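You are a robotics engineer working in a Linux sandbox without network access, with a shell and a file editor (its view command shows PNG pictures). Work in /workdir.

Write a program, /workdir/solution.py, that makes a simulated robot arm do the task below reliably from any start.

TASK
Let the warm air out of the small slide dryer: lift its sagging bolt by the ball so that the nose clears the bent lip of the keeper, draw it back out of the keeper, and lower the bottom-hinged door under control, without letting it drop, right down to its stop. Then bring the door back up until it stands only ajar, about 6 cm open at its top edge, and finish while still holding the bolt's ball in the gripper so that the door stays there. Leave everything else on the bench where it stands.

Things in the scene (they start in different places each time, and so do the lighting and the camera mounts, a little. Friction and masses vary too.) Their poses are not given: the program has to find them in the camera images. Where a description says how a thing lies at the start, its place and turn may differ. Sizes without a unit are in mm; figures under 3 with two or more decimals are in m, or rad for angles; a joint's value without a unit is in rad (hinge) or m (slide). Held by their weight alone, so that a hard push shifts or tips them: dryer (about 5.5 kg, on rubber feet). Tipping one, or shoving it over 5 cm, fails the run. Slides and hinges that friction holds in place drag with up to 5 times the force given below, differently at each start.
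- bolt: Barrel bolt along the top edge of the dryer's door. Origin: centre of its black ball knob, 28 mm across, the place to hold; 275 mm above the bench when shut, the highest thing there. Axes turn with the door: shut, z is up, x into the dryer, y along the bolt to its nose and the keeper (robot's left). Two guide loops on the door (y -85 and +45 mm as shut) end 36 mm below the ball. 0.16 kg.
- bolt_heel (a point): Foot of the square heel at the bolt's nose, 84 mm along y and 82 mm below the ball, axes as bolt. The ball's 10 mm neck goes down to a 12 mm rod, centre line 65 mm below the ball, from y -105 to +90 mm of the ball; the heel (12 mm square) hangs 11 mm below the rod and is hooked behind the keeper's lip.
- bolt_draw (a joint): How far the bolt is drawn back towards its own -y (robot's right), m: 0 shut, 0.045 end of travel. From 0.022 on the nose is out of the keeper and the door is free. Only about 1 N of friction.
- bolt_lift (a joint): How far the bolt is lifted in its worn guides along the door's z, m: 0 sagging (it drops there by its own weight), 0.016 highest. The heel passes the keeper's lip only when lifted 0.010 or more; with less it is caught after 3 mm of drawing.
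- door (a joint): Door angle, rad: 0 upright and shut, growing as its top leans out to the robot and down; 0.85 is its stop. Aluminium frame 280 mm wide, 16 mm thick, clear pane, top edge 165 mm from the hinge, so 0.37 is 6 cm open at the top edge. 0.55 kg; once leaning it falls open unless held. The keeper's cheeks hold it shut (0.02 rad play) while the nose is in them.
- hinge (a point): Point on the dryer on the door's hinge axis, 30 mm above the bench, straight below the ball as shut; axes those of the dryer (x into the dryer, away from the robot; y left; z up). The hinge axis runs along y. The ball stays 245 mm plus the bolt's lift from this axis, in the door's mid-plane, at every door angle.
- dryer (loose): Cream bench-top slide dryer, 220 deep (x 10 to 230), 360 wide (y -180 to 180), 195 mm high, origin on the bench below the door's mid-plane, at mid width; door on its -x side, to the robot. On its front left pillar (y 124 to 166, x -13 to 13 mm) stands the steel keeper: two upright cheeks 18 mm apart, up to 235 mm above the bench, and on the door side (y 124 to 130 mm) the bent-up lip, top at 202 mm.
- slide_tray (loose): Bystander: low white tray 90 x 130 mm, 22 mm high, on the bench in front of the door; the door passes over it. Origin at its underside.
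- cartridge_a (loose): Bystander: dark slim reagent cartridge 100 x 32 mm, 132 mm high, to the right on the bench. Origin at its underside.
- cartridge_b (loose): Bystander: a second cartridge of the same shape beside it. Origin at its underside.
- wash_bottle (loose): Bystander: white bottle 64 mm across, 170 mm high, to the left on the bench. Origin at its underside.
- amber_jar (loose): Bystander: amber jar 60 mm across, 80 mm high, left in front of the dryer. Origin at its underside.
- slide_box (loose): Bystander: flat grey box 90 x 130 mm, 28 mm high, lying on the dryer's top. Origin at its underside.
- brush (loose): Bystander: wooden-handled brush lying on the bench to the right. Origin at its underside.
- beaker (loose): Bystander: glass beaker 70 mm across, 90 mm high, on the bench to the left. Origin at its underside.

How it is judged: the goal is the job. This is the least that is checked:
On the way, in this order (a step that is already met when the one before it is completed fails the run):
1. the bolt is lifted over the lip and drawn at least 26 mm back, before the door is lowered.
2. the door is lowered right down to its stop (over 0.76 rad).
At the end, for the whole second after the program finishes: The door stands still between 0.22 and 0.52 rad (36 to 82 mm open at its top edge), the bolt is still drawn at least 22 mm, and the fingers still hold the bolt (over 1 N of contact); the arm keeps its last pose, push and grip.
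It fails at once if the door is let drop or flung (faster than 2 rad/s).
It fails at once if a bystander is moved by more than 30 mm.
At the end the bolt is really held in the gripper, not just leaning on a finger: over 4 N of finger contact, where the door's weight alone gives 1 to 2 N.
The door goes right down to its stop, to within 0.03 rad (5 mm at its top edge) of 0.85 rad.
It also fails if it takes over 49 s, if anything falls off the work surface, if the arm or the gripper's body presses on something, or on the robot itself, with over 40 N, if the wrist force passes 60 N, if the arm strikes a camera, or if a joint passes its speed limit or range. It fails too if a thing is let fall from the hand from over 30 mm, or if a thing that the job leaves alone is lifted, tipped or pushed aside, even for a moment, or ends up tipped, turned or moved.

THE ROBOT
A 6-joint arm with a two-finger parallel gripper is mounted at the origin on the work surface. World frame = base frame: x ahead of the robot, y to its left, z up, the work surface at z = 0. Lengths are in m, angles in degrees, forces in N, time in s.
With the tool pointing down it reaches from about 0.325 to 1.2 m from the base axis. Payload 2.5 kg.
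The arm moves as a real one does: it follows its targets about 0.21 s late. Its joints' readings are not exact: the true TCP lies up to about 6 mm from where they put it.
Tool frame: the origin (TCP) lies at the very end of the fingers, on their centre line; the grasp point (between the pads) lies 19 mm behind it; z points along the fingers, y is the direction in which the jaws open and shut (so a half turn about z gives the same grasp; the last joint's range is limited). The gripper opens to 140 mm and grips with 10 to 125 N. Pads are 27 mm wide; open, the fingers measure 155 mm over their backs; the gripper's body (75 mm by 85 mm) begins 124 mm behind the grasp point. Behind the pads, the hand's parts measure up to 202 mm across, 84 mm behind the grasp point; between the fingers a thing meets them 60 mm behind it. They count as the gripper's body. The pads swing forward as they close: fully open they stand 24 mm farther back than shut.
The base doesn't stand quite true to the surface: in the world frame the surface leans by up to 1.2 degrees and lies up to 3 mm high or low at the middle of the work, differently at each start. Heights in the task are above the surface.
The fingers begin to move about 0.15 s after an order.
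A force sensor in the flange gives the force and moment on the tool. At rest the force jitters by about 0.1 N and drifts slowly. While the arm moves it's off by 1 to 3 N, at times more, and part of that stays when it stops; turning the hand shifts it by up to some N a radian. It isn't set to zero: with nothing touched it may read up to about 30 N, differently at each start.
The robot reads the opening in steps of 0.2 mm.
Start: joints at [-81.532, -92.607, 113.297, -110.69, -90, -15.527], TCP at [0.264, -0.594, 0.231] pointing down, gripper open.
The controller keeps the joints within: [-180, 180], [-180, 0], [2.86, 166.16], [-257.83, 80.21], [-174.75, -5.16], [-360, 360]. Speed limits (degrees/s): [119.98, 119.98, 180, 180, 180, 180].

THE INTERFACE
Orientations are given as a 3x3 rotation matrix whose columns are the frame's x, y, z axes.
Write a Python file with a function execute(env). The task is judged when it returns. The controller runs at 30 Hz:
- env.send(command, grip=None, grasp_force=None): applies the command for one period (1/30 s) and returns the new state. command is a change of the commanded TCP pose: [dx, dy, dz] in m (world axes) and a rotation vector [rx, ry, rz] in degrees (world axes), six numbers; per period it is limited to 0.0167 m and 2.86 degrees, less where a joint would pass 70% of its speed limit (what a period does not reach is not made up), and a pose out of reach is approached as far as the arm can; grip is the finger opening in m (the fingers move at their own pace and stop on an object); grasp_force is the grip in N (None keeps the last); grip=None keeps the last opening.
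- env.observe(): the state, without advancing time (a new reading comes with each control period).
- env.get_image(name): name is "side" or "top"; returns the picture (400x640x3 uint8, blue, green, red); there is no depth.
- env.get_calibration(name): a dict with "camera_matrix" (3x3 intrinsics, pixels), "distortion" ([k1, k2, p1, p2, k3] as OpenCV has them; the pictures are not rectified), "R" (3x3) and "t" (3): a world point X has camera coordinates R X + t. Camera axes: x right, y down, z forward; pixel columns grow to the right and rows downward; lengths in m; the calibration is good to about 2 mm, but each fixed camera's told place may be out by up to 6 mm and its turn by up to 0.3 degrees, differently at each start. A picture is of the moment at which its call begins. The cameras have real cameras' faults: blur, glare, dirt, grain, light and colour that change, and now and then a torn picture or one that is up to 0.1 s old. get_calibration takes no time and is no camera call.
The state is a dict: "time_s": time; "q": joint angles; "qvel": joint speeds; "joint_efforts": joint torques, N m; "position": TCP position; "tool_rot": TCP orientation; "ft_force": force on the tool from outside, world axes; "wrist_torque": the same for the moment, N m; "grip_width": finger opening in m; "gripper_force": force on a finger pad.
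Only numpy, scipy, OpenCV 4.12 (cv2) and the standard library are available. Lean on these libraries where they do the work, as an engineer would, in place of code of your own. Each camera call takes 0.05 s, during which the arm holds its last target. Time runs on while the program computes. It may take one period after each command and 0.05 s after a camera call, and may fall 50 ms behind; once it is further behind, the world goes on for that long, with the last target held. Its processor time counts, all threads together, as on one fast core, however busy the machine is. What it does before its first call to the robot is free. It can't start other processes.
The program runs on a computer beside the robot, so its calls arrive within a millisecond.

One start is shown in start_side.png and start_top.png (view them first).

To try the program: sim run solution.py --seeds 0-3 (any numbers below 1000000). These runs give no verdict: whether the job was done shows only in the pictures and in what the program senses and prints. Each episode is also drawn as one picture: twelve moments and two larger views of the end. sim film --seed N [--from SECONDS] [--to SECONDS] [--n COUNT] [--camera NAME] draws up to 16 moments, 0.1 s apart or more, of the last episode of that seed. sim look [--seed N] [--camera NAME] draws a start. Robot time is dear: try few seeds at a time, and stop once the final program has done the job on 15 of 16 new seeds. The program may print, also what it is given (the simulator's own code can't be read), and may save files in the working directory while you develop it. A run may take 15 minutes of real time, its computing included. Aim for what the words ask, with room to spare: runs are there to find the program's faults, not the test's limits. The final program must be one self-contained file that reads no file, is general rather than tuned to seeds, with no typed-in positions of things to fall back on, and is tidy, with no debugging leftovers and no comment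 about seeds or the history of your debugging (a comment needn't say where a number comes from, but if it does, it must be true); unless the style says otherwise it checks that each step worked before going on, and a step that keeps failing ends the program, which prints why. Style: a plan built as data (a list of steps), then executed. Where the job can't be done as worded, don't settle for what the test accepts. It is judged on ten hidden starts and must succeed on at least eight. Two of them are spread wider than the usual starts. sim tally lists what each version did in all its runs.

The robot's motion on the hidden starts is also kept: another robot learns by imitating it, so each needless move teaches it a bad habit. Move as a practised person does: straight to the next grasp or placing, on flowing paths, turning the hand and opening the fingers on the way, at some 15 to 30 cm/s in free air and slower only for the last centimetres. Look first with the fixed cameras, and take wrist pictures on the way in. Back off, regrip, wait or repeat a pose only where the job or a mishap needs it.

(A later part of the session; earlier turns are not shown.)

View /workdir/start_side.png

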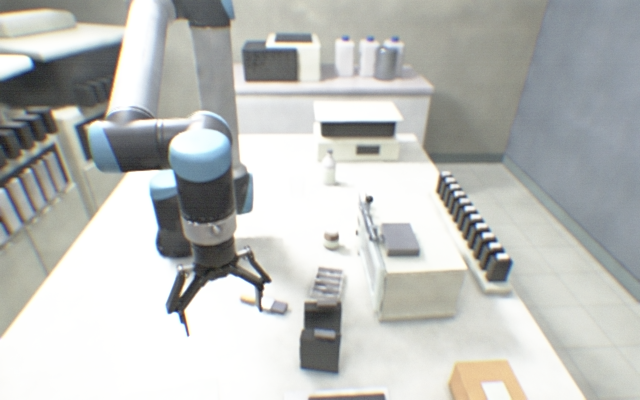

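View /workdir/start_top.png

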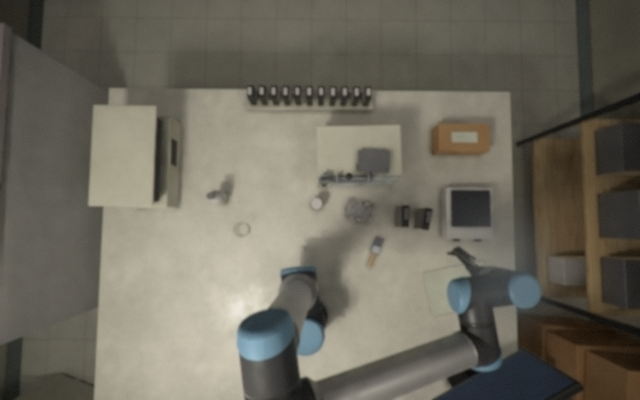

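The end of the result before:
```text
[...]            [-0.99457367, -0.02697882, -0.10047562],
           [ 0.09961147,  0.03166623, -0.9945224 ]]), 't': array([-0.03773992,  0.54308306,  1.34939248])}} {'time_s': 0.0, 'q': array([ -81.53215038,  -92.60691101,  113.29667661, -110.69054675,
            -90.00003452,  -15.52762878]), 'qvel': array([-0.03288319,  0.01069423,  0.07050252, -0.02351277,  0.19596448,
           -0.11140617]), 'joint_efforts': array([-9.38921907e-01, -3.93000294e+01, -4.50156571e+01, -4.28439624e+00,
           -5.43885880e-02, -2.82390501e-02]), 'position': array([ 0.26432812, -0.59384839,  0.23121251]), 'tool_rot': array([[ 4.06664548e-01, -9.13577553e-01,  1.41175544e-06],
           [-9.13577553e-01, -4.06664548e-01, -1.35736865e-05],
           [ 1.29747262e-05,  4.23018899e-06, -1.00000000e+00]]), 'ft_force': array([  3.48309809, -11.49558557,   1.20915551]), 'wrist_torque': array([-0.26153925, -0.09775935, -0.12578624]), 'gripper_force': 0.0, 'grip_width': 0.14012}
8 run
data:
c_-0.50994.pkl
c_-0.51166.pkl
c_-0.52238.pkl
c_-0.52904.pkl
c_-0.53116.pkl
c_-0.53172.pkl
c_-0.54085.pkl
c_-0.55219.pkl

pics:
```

```bash
cd /workdir/data; i=0; for k in 54085 53172 55219 52904 51166 52238 53116 50994; do mv c_-0.$k.pkl s$i.pkl; i=$((i+1)); done; cd ..
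cat > v.py <<'E'
import pickle,cv2,numpy as np
D=[pickle.load(open(f'data/s{i}.pkl','rb')) for i in range(8)]
for n in('side','top'):
    im=[d['img'][n][0] for d in D]
    cv2.imwrite(f'pics/all_{n}.png',np.vstack([np.hstack(im[i:i+2]) for i in range(0,8,2)]))
    b=(290,150,490,350) if n=='side' else (260,90,460,240)
    im=[cv2.resize(np.mean(d['img'][n],0).astype('u1')[b[1]:b[3],b[0]:b[2]],None,fx=4,fy=4,interpolation=cv2.INTER_CUBIC) for d in D]
    for j in (0,4): cv2.imwrite(f'pics/z_{n}{j}.png',np.vstack([np.hstack(im[i:i+2]) for i in range(j,j+4,2)]))
E
python3 v.py
```

View /workdir/pics/all_side.png

View /workdir/pics/all_top.png

View /workdir/pics/z_side0.png

View /workdir/pics/z_top0.png

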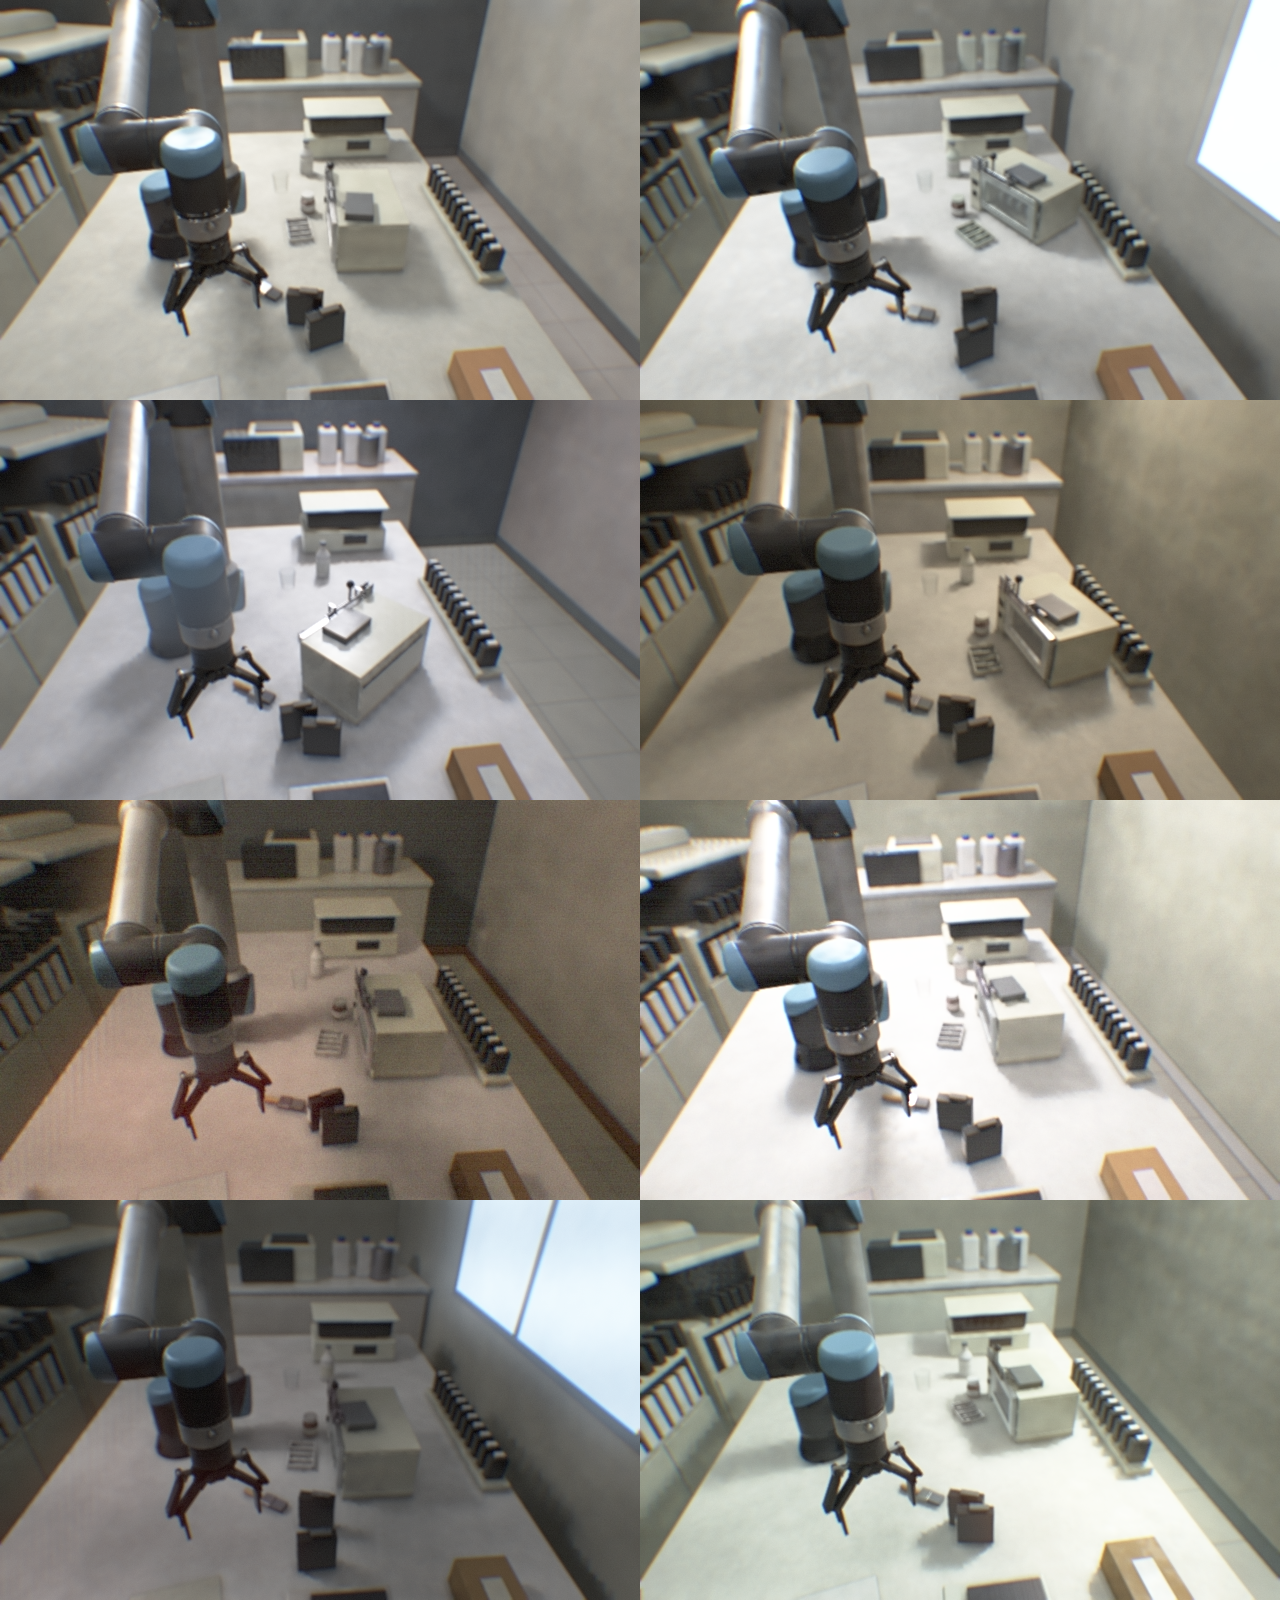

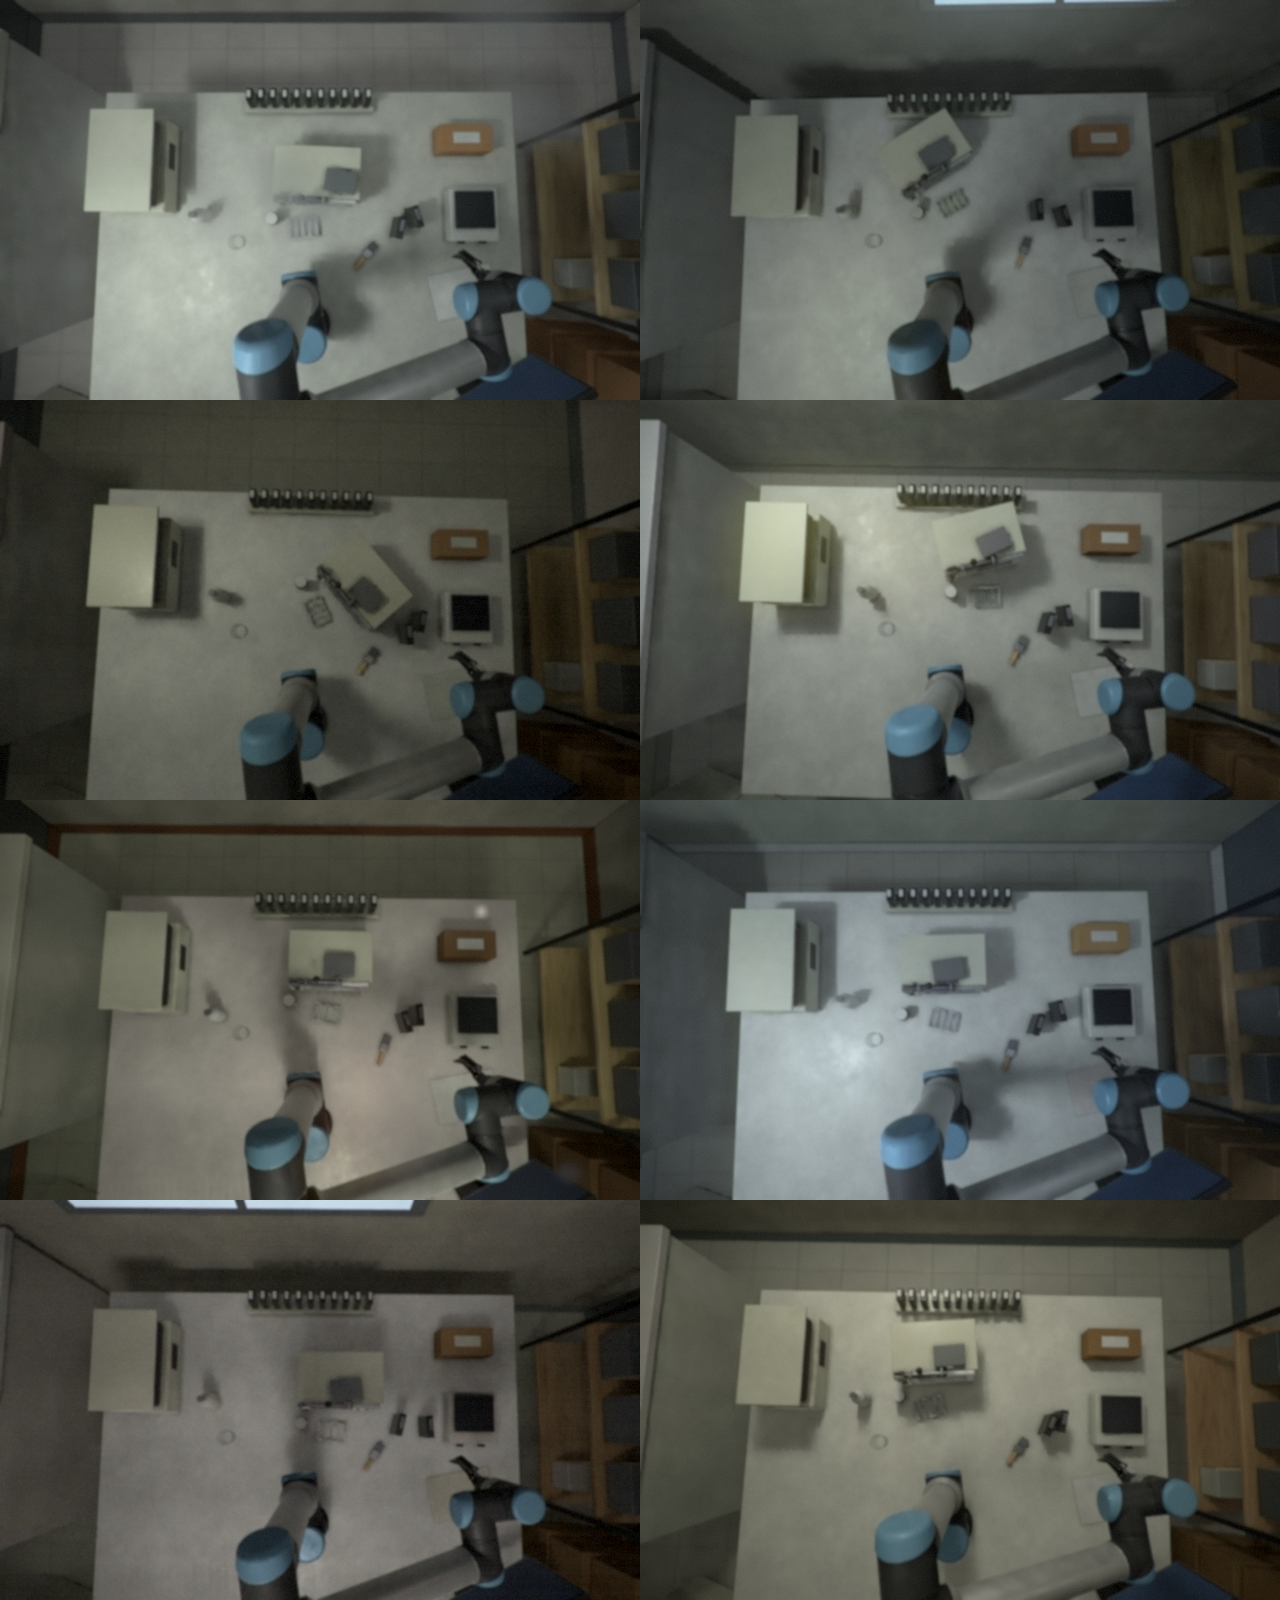

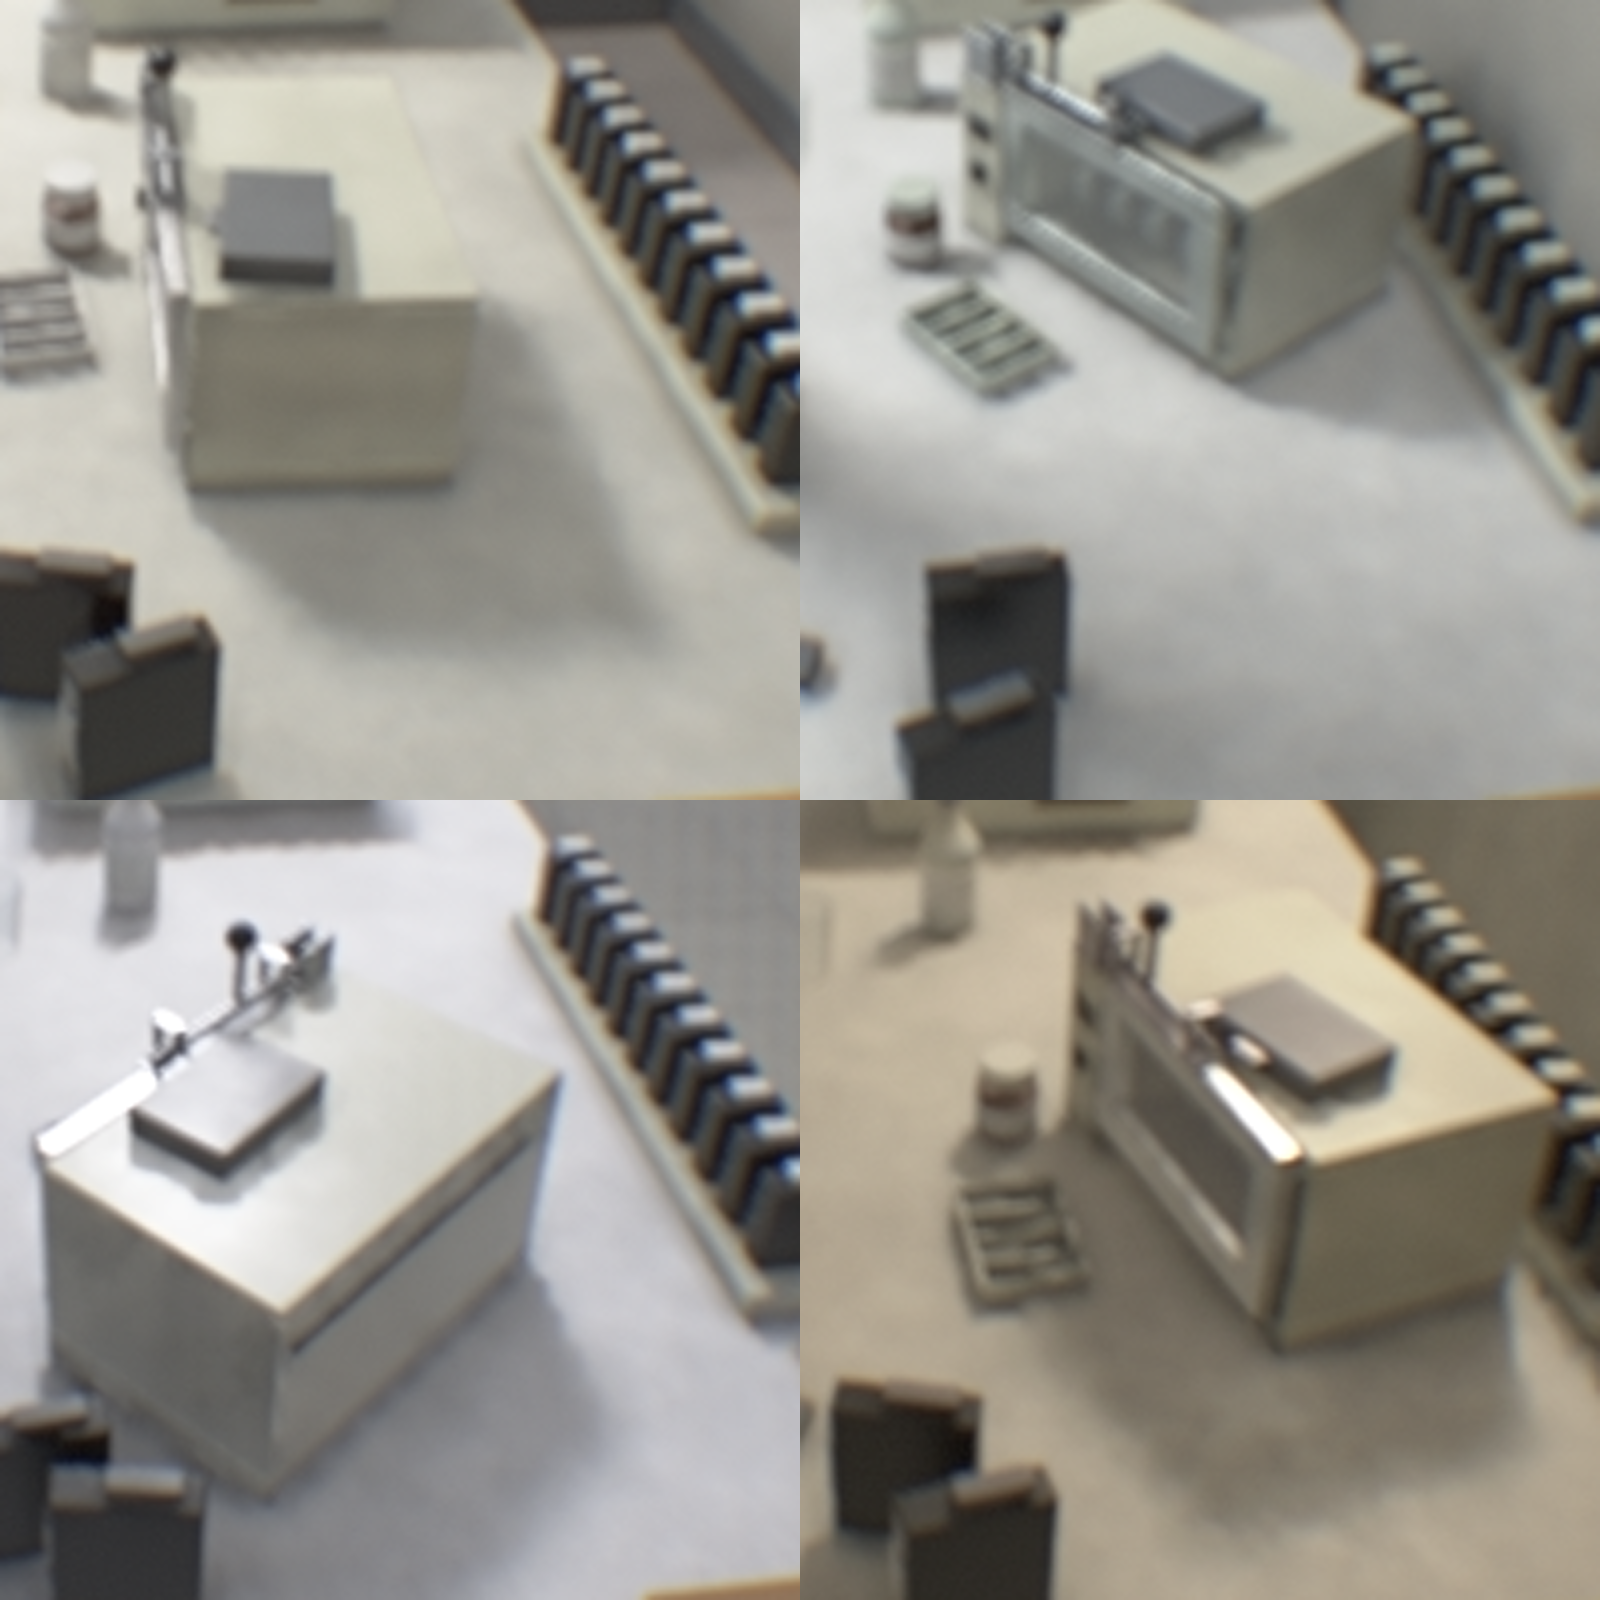

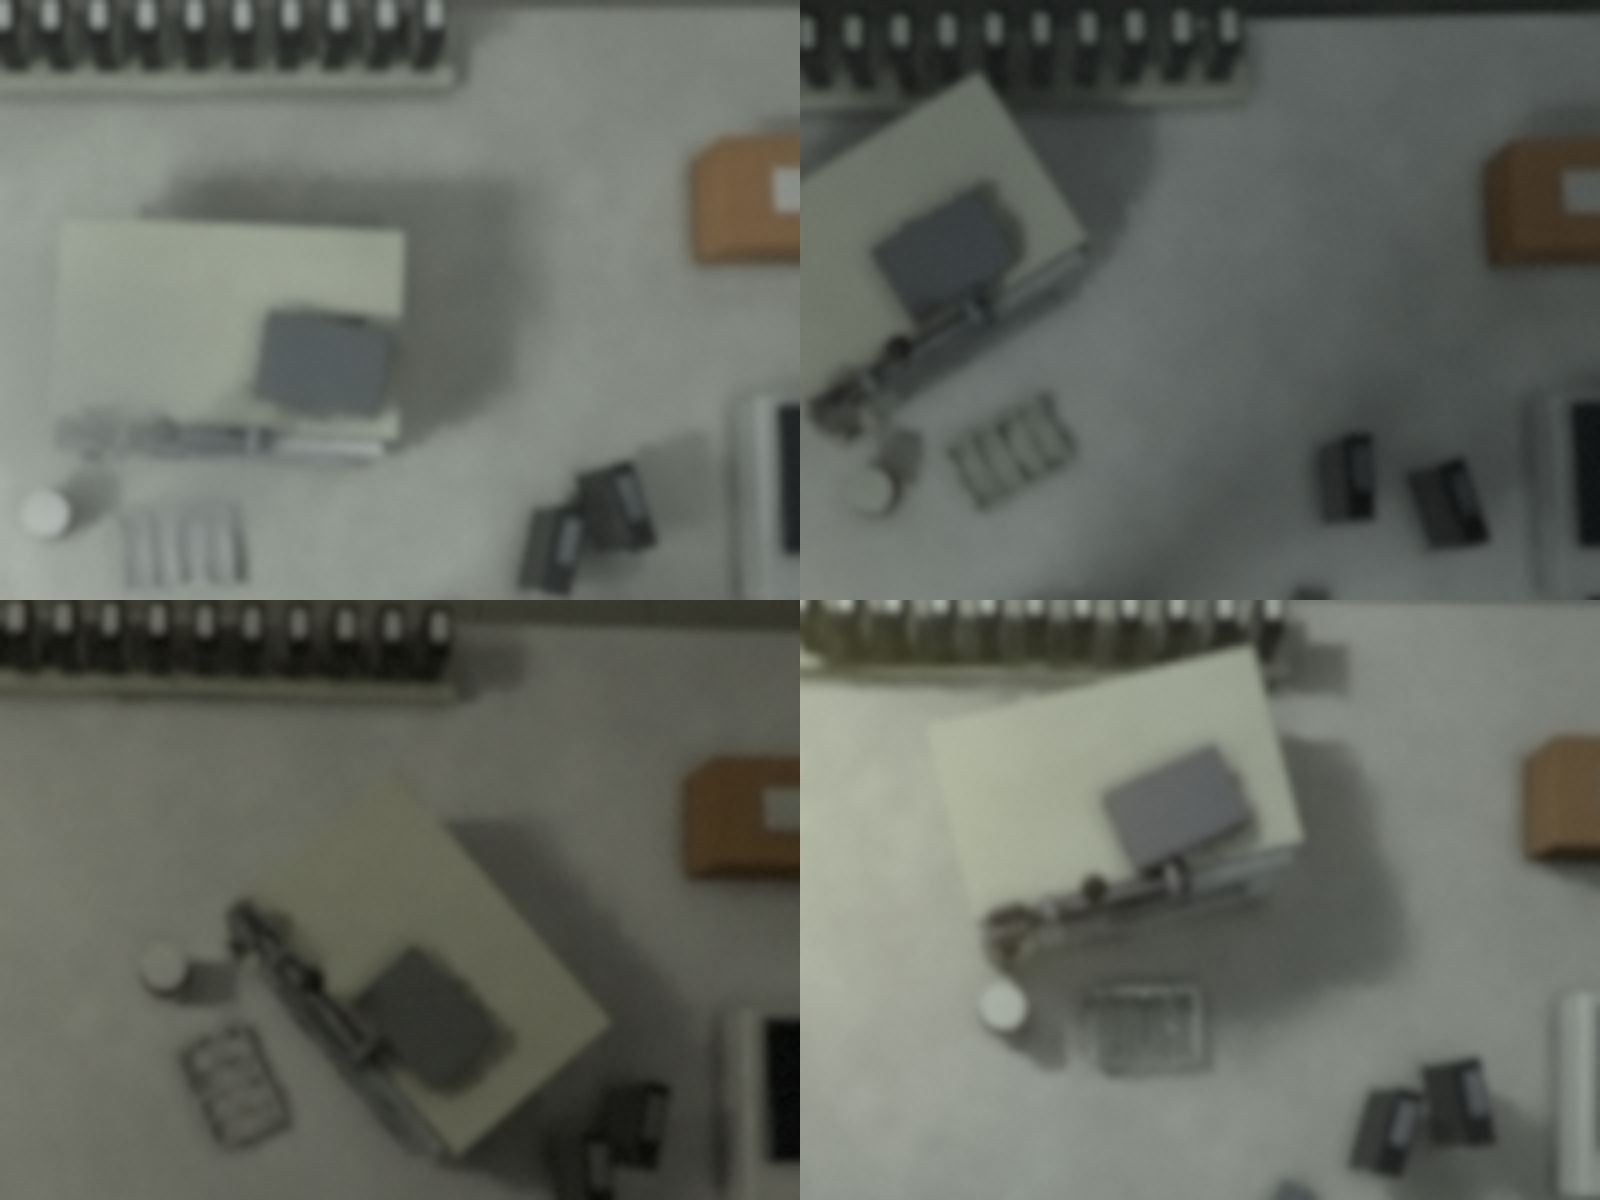

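```bash
cd /workdir; cat > vis.py <<'E'
"""Unbolt the slide dryer, lower its door to the stop and hold the door ajar.

The dryer's known shape is fitted to both fixed cameras. The hand then pinches the
ball from above with the jaws along the hinge axis, so that the ball can pivot
between the pads and the hand need not turn with the door.
"""
from collections import namedtuple

import cv2
import numpy as np
from scipy import ndimage, optimize
from scipy.interpolate import BPoly
from scipy.spatial.transform import Rotation

# The dryer in its own frame (m, rad).
FRONT, BACK, HALF_WIDTH, HEIGHT = 0.010, 0.230, 0.180, 0.195
BALL = np.array([0.0, 0.055, 0.275])
BALL_RADIUS = 0.014


class StepFailed(Exception):
    """A step of the plan did not have its intended effect."""


def turn_z(angle):
    c, s = np.cos(angle), np.sin(angle)
    return np.array([[c, -s, 0.0], [s, c, 0.0], [0.0, 0.0, 1.0]])


# ---------------------------------------------------------------- vision

def place(points, pose):
    """Dryer-frame points in the world, for a dryer pose (x, y, z, yaw)."""
    return points @ turn_z(pose[3]).T + pose[:3]


def sample(image, pixels):
    """Bilinear image values at a two-dimensional array of (column, row) pairs."""
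    return cv2.remap(image, pixels.astype(np.float32), None, cv2.INTER_LINEAR,
                     borderMode=cv2.BORDER_REPLICATE)


class View:
    """One fixed camera: its calibration and its picture of the bench."""

    def __init__(self, calibration, frames):
        self.K, self.distortion, self.R, self.t = (
            np.asarray(calibration[key], float)
            for key in ("camera_matrix", "distortion", "R", "t"))
        self.centre = -self.R.T @ self.t
        a, b, c = frames
        median = np.maximum(np.minimum(a, b), np.minimum(np.maximum(a, b), c))
        blue, green, red = cv2.split(np.log(median.astype(np.float32) + 8))
        self.shade = cv2.GaussianBlur((blue + 2 * green + red) / 4, (0, 0), 0.7)
        # Cream on white often differs in tint only.
        tint = cv2.GaussianBlur((green + red) / 2 - blue, (0, 0), 1.1)
        self.features = cv2.merge([self.shade, 2 * tint])

    def project(self, points):
        local = points @ self.R.T + self.t
        x, y = local[..., 0] / local[..., 2], local[..., 1] / local[..., 2]
        k1, k2, p1, p2, k3 = self.distortion
        r2 = x * x + y * y
        gain = 1 + r2 * (k1 + r2 * (k2 + r2 * k3))
        u = x * gain + 2 * p1 * x * y + p2 * (r2 + 2 * x * x)
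        v = y * gain + 2 * p2 * x * y + p1 * (r2 + 2 * y * y)
        return np.stack([u, v], -1) @ self.K[:2, :2].T + self.K[:2, 2]

    def pixels_per_metre(self, point):
        return self.K[0, 0] / (self.R[2] @ point + self.t[2])


def edge_strength(step):
    """Squash a feature step into 0..1, so that faint edges count nearly as bold ones do."""
    energy = step[..., 0] ** 2 + step[..., 1] ** 2
    return energy / (energy + 0.04 ** 2)


def rough_poses(views, count=6, cell=0.005):
    """Poses at which the views best show the rectangle of the dryer's top."""
    middle, half = np.array([0.65, 0.0]), 120
    size = 2 * half + 1
    axis = (np.arange(size) - half) * cell
    x, y = np.meshgrid(axis + middle[0], axis + middle[1])
    plane = np.stack([x, y, np.full_like(x, HEIGHT)], -1)
    plans = [sample(view.features, view.project(plane)) for view in views]
    dx, dy = round((BACK - FRONT) / 2 / cell), round(HALF_WIDTH / cell)
    found = []
    for yaw in np.radians(np.arange(-87.5, 88, 2.5)):
        turn = cv2.getRotationMatrix2D((half, half), np.degrees(yaw), 1)
        across, along = 0, 0
        for plan in plans:
            turned = cv2.warpAffine(plan, turn, (size, size), borderMode=cv2.BORDER_REPLICATE)
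            across = across + edge_strength(cv2.Sobel(turned, -1, 1, 0, ksize=1))
            along = along + edge_strength(cv2.Sobel(turned, -1, 0, 1, ksize=1))
        long_sides = cv2.blur(across - 0.6 * along, (1, 2 * dy + 1))[dy:-dy]
        short_sides = cv2.blur(along - 0.6 * across, (2 * dx + 1, 1))[:, dx:-dx]
        score = (long_sides[:, :-2 * dx] + long_sides[:, 2 * dx:]
                 + short_sides[:-2 * dy] + short_sides[2 * dy:])
        for _ in range(3):
            _, best, _, (column, row) = cv2.minMaxLoc(score)
            cv2.circle(score, (column, row), 5, 0, -1)
            origin = np.array([(column - half) * cell - FRONT, (row + dy - half) * cell])
            found.append((best, np.r_[middle + turn_z(yaw)[:2, :2] @ origin, 0, yaw]))
    poses = []
    for _, pose in sorted(found, key=lambda item: -item[0]):
        if all(np.linalg.norm((pose - other) * [1, 1, 1, 0.15]) > 0.025 for other in poses):
            poses.append(pose)
        if len(poses) == count:
            break
    return poses


def visible_edges(view, pose):
    """The casing's edges that face the camera, without those the door hides."""
    eye = (view.centre - pose[:3]) @ turn_z(pose[3])
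    edges = [((BACK, -HALF_WIDTH, HEIGHT), (BACK, HALF_WIDTH, HEIGHT))]
    for y in (-HALF_WIDTH, HALF_WIDTH):
        edges.append(((FRONT, y, HEIGHT), (BACK, y, HEIGHT)))
        if eye[1] * np.sign(y) > HALF_WIDTH + 0.35:
            edges += [((x, y, 0.02), (x, y, HEIGHT)) for x in (FRONT, BACK)]
        elif eye[0] > BACK + 0.1:
            edges.append(((BACK, y, 0.02), (BACK, y, HEIGHT)))
    return np.array(edges)


def match_edge(view, edge, pose, shift, reach):
    """The best line near a model edge: its two end pixels, its normal and its strength."""
    line = view.project(place(np.linspace(*edge, 32), pose)) + shift
    direction = line[-1] - line[0]
    normal = np.array([-direction[1], direction[0]]) / np.linalg.norm(direction)
    offsets = np.linspace(-reach, reach, 17)
    first, last = (grid.ravel() for grid in np.meshgrid(offsets, offsets))
    lines = line + np.linspace(first, last, len(line)).T[..., None] * normal
    inner = lines[:, 2:-2]
    step = sample(view.features, inner + normal) - sample(view.features, inner - normal)
    best = np.argmax(np.sqrt(np.linalg.norm(step, axis=-1)).mean(1))
    return lines[best, [0, -1]], normal, edge_strength(np.median(step[best], 0))


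def match_ball(view, pose, shift, reach):
    """The darkest ball-sized spot near the model's ball: its pixel and its contrast."""
    ball = place(BALL, pose)
    radius = BALL_RADIUS * view.pixels_per_metre(ball)
    offsets = np.linspace(-reach, reach, 21)
    spots = view.project(ball) + shift + np.stack(np.meshgrid(offsets, offsets), -1).reshape(-1, 1, 2)
    angles = np.linspace(0, 2 * np.pi, 20, endpoint=False)
    ring = radius * np.c_[np.cos(angles), np.sin(angles)]
    rise = sample(view.shade, spots + 1.4 * ring) - sample(view.shade, spots + 0.6 * ring)
    contrast = np.tanh(rise / 0.3).mean(1)
    best = np.argmax(contrast)
    return spots[best, 0], max(contrast[best], 0.0)


def fit_pose(views, pose):
    """Refine a pose, each picture free to shift by its camera's mounting error.

    Returns the pose and how clearly (0..1) the edges and the ball show there.
    """
    def misfit(state, matches):
        pose, shifts = state[:4], state[4:].reshape(-1, 2)
        terms = [state[4:] / 1.1, [pose[2] / 0.003]]
        for view, shift, (edges, ends, normals, strengths, spot, contrast) in zip(views, shifts, matches):
            gaps = np.sum((view.project(place(edges, pose)) + shift - ends) * normals[:, None], -1)
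            terms.append((gaps * strengths[:, None]).ravel() / 0.5)
            terms.append((view.project(place(BALL, pose)) + shift - spot) * contrast / 0.3)
        return np.concatenate(terms)

    def match(state, reach):
        matches = []
        for view, shift in zip(views, state[4:].reshape(-1, 2)):
            edges = visible_edges(view, state[:4])
            lines = [match_edge(view, edge, state[:4], shift, reach) for edge in edges]
            matches.append((edges, *map(np.array, zip(*lines)),
                            *match_ball(view, state[:4], shift, reach + 1)))
        return matches

    state = np.r_[pose, np.zeros(2 * len(views))]
    for reach in (4.5, 2.0):
        state = optimize.least_squares(misfit, state, args=(match(state, reach),), loss="soft_l1",
                                       f_scale=1.5, x_scale="jac", ftol=1e-3, max_nfev=12).x
    matches = match(state, 0.8)
    DBG.append((state, matches))
    return state[:4], np.mean(np.concatenate([m[3] for m in matches])), np.mean([m[5] for m in matches])
DBG=[]
E
cat > tv.py <<'E'
import pickle,time,glob,sys,importlib
import cv2,numpy as np
cv2.setNumThreads(1)
V=importlib.import_module(sys.argv[1])
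np.set_printoptions(precision=3,suppress=True,linewidth=170)
T=[]
for f in sorted(glob.glob('data/*.pkl')):
    d=pickle.load(open(f,'rb')); t=time.time()
    vs=[V.View(d['cal'][n],d['img'][n][:3]) for n in('side','top')]
    P=V.rough_poses(vs); t1=time.time(); V.DBG=[]
    F=[V.fit_pose(vs,p) for p in P]; s=[x[1]+x[2] for x in F]; k=int(np.argmax(s)); p=F[k][0]
    b=V.place(V.BALL,p); e=V.place(np.array([-.19,.02,0]),p)
    print(f[5:-4],k,p[:3],'%.1f'%np.degrees(p[3]),'%.2f %.2f'%F[k][1:],np.array(s),V.DBG[k][0][4:] if V.DBG else '','r %.3f t %.2f %.2f'%(np.hypot(*e[:2]),t1-t,time.time()-t1))
    row=[]
    for i,(v,n) in enumerate(zip(vs,('side','top'))):
        sh=V.DBG[k][0][4+2*i:6+2*i] if V.DBG else 0
        c=v.project(V.place(np.array([.1,0,.14]),p)).astype(int)-75
        im=np.mean(d['img'][n],0)[c[1]:c[1]+150,c[0]:c[0]+150]; im=cv2.resize((im*255/im.max()).astype('u1'),None,fx=3,fy=3,interpolation=cv2.INTER_CUBIC)
        g=lambda X:tuple(np.round((v.project(V.place(X,p))+sh-c+.5)*3-.5).astype(int).tolist())
        for e in V.visible_edges(v,p):
            for X in np.linspace(*e,8): cv2.circle(im,g(X),1,(0,0,255),-1)
        cv2.circle(im,g(V.BALL),13,(0,255,0),1); row.append(im)
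    T.append(np.hstack(row))
while len(T)%8:T.append(T[0]*0)
for j in range(0,len(T),8): cv2.imwrite(f'pics/fit{j//8}.png',np.vstack([np.hstack(T[i:i+2]) for i in range(j,j+8,2)]))
E
OMP_NUM_THREADS=1 python3 tv.py vis
```

View /workdir/pics/fit0.png

```text
s0 1 [ 0.552 -0.032  0.   ] -4.7 0.71 0.64 [1.343 1.346 0.794 0.617 1.261 0.773] [-0.468 -0.07  -0.472 -1.225] r 0.364 t 0.16 0.20
s1 3 [ 0.679  0.057 -0.009] 31.8 0.88 0.89 [1.777 1.561 1.675 1.777 0.91  1.776] [ 0.56   0.835 -0.276  0.771] r 0.508 t 0.14 0.22
s2 3 [ 0.57  -0.153 -0.   ] -49.5 0.87 0.95 [1.813 1.814 1.738 1.815 1.812 1.797] [ 0.138 -0.261 -0.116 -0.404] r 0.462 t 0.15 0.23
s3 3 [ 0.694 -0.134  0.004] 15.2 0.79 0.90 [1.69  0.696 1.69  1.69  1.689 1.683] [ 0.393 -0.139 -1.686 -0.577] r 0.532 t 0.13 0.21
s4 1 [ 0.637 -0.068 -0.001] -1.7 0.84 0.91 [1.749 1.749 0.651 1.702 1.719 1.101] [-0.387 -0.25  -0.213  0.044] r 0.450 t 0.15 0.22
s5 1 [ 0.593  0.018 -0.001] -0.5 0.75 0.85 [1.596 1.604 1.415 1.574 1.216 0.632] [-0.33  -1.252 -0.749 -0.846] r 0.406 t 0.14 0.21
s6 2 [ 0.54  -0.134  0.001] -1.4 0.78 0.95 [1.728 1.729 1.733 1.61  0.752 1.706] [ 0.209 -0.822  0.408 -0.344] r 0.367 t 0.14 0.21
s7 4 [ 0.656  0.082 -0.   ] 5.4 0.75 0.79 [1.539 1.128 0.513 1.28  1.54  0.989] [-1.266 -0.632  0.211 -1.317] r 0.472 t 0.14 0.21
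```

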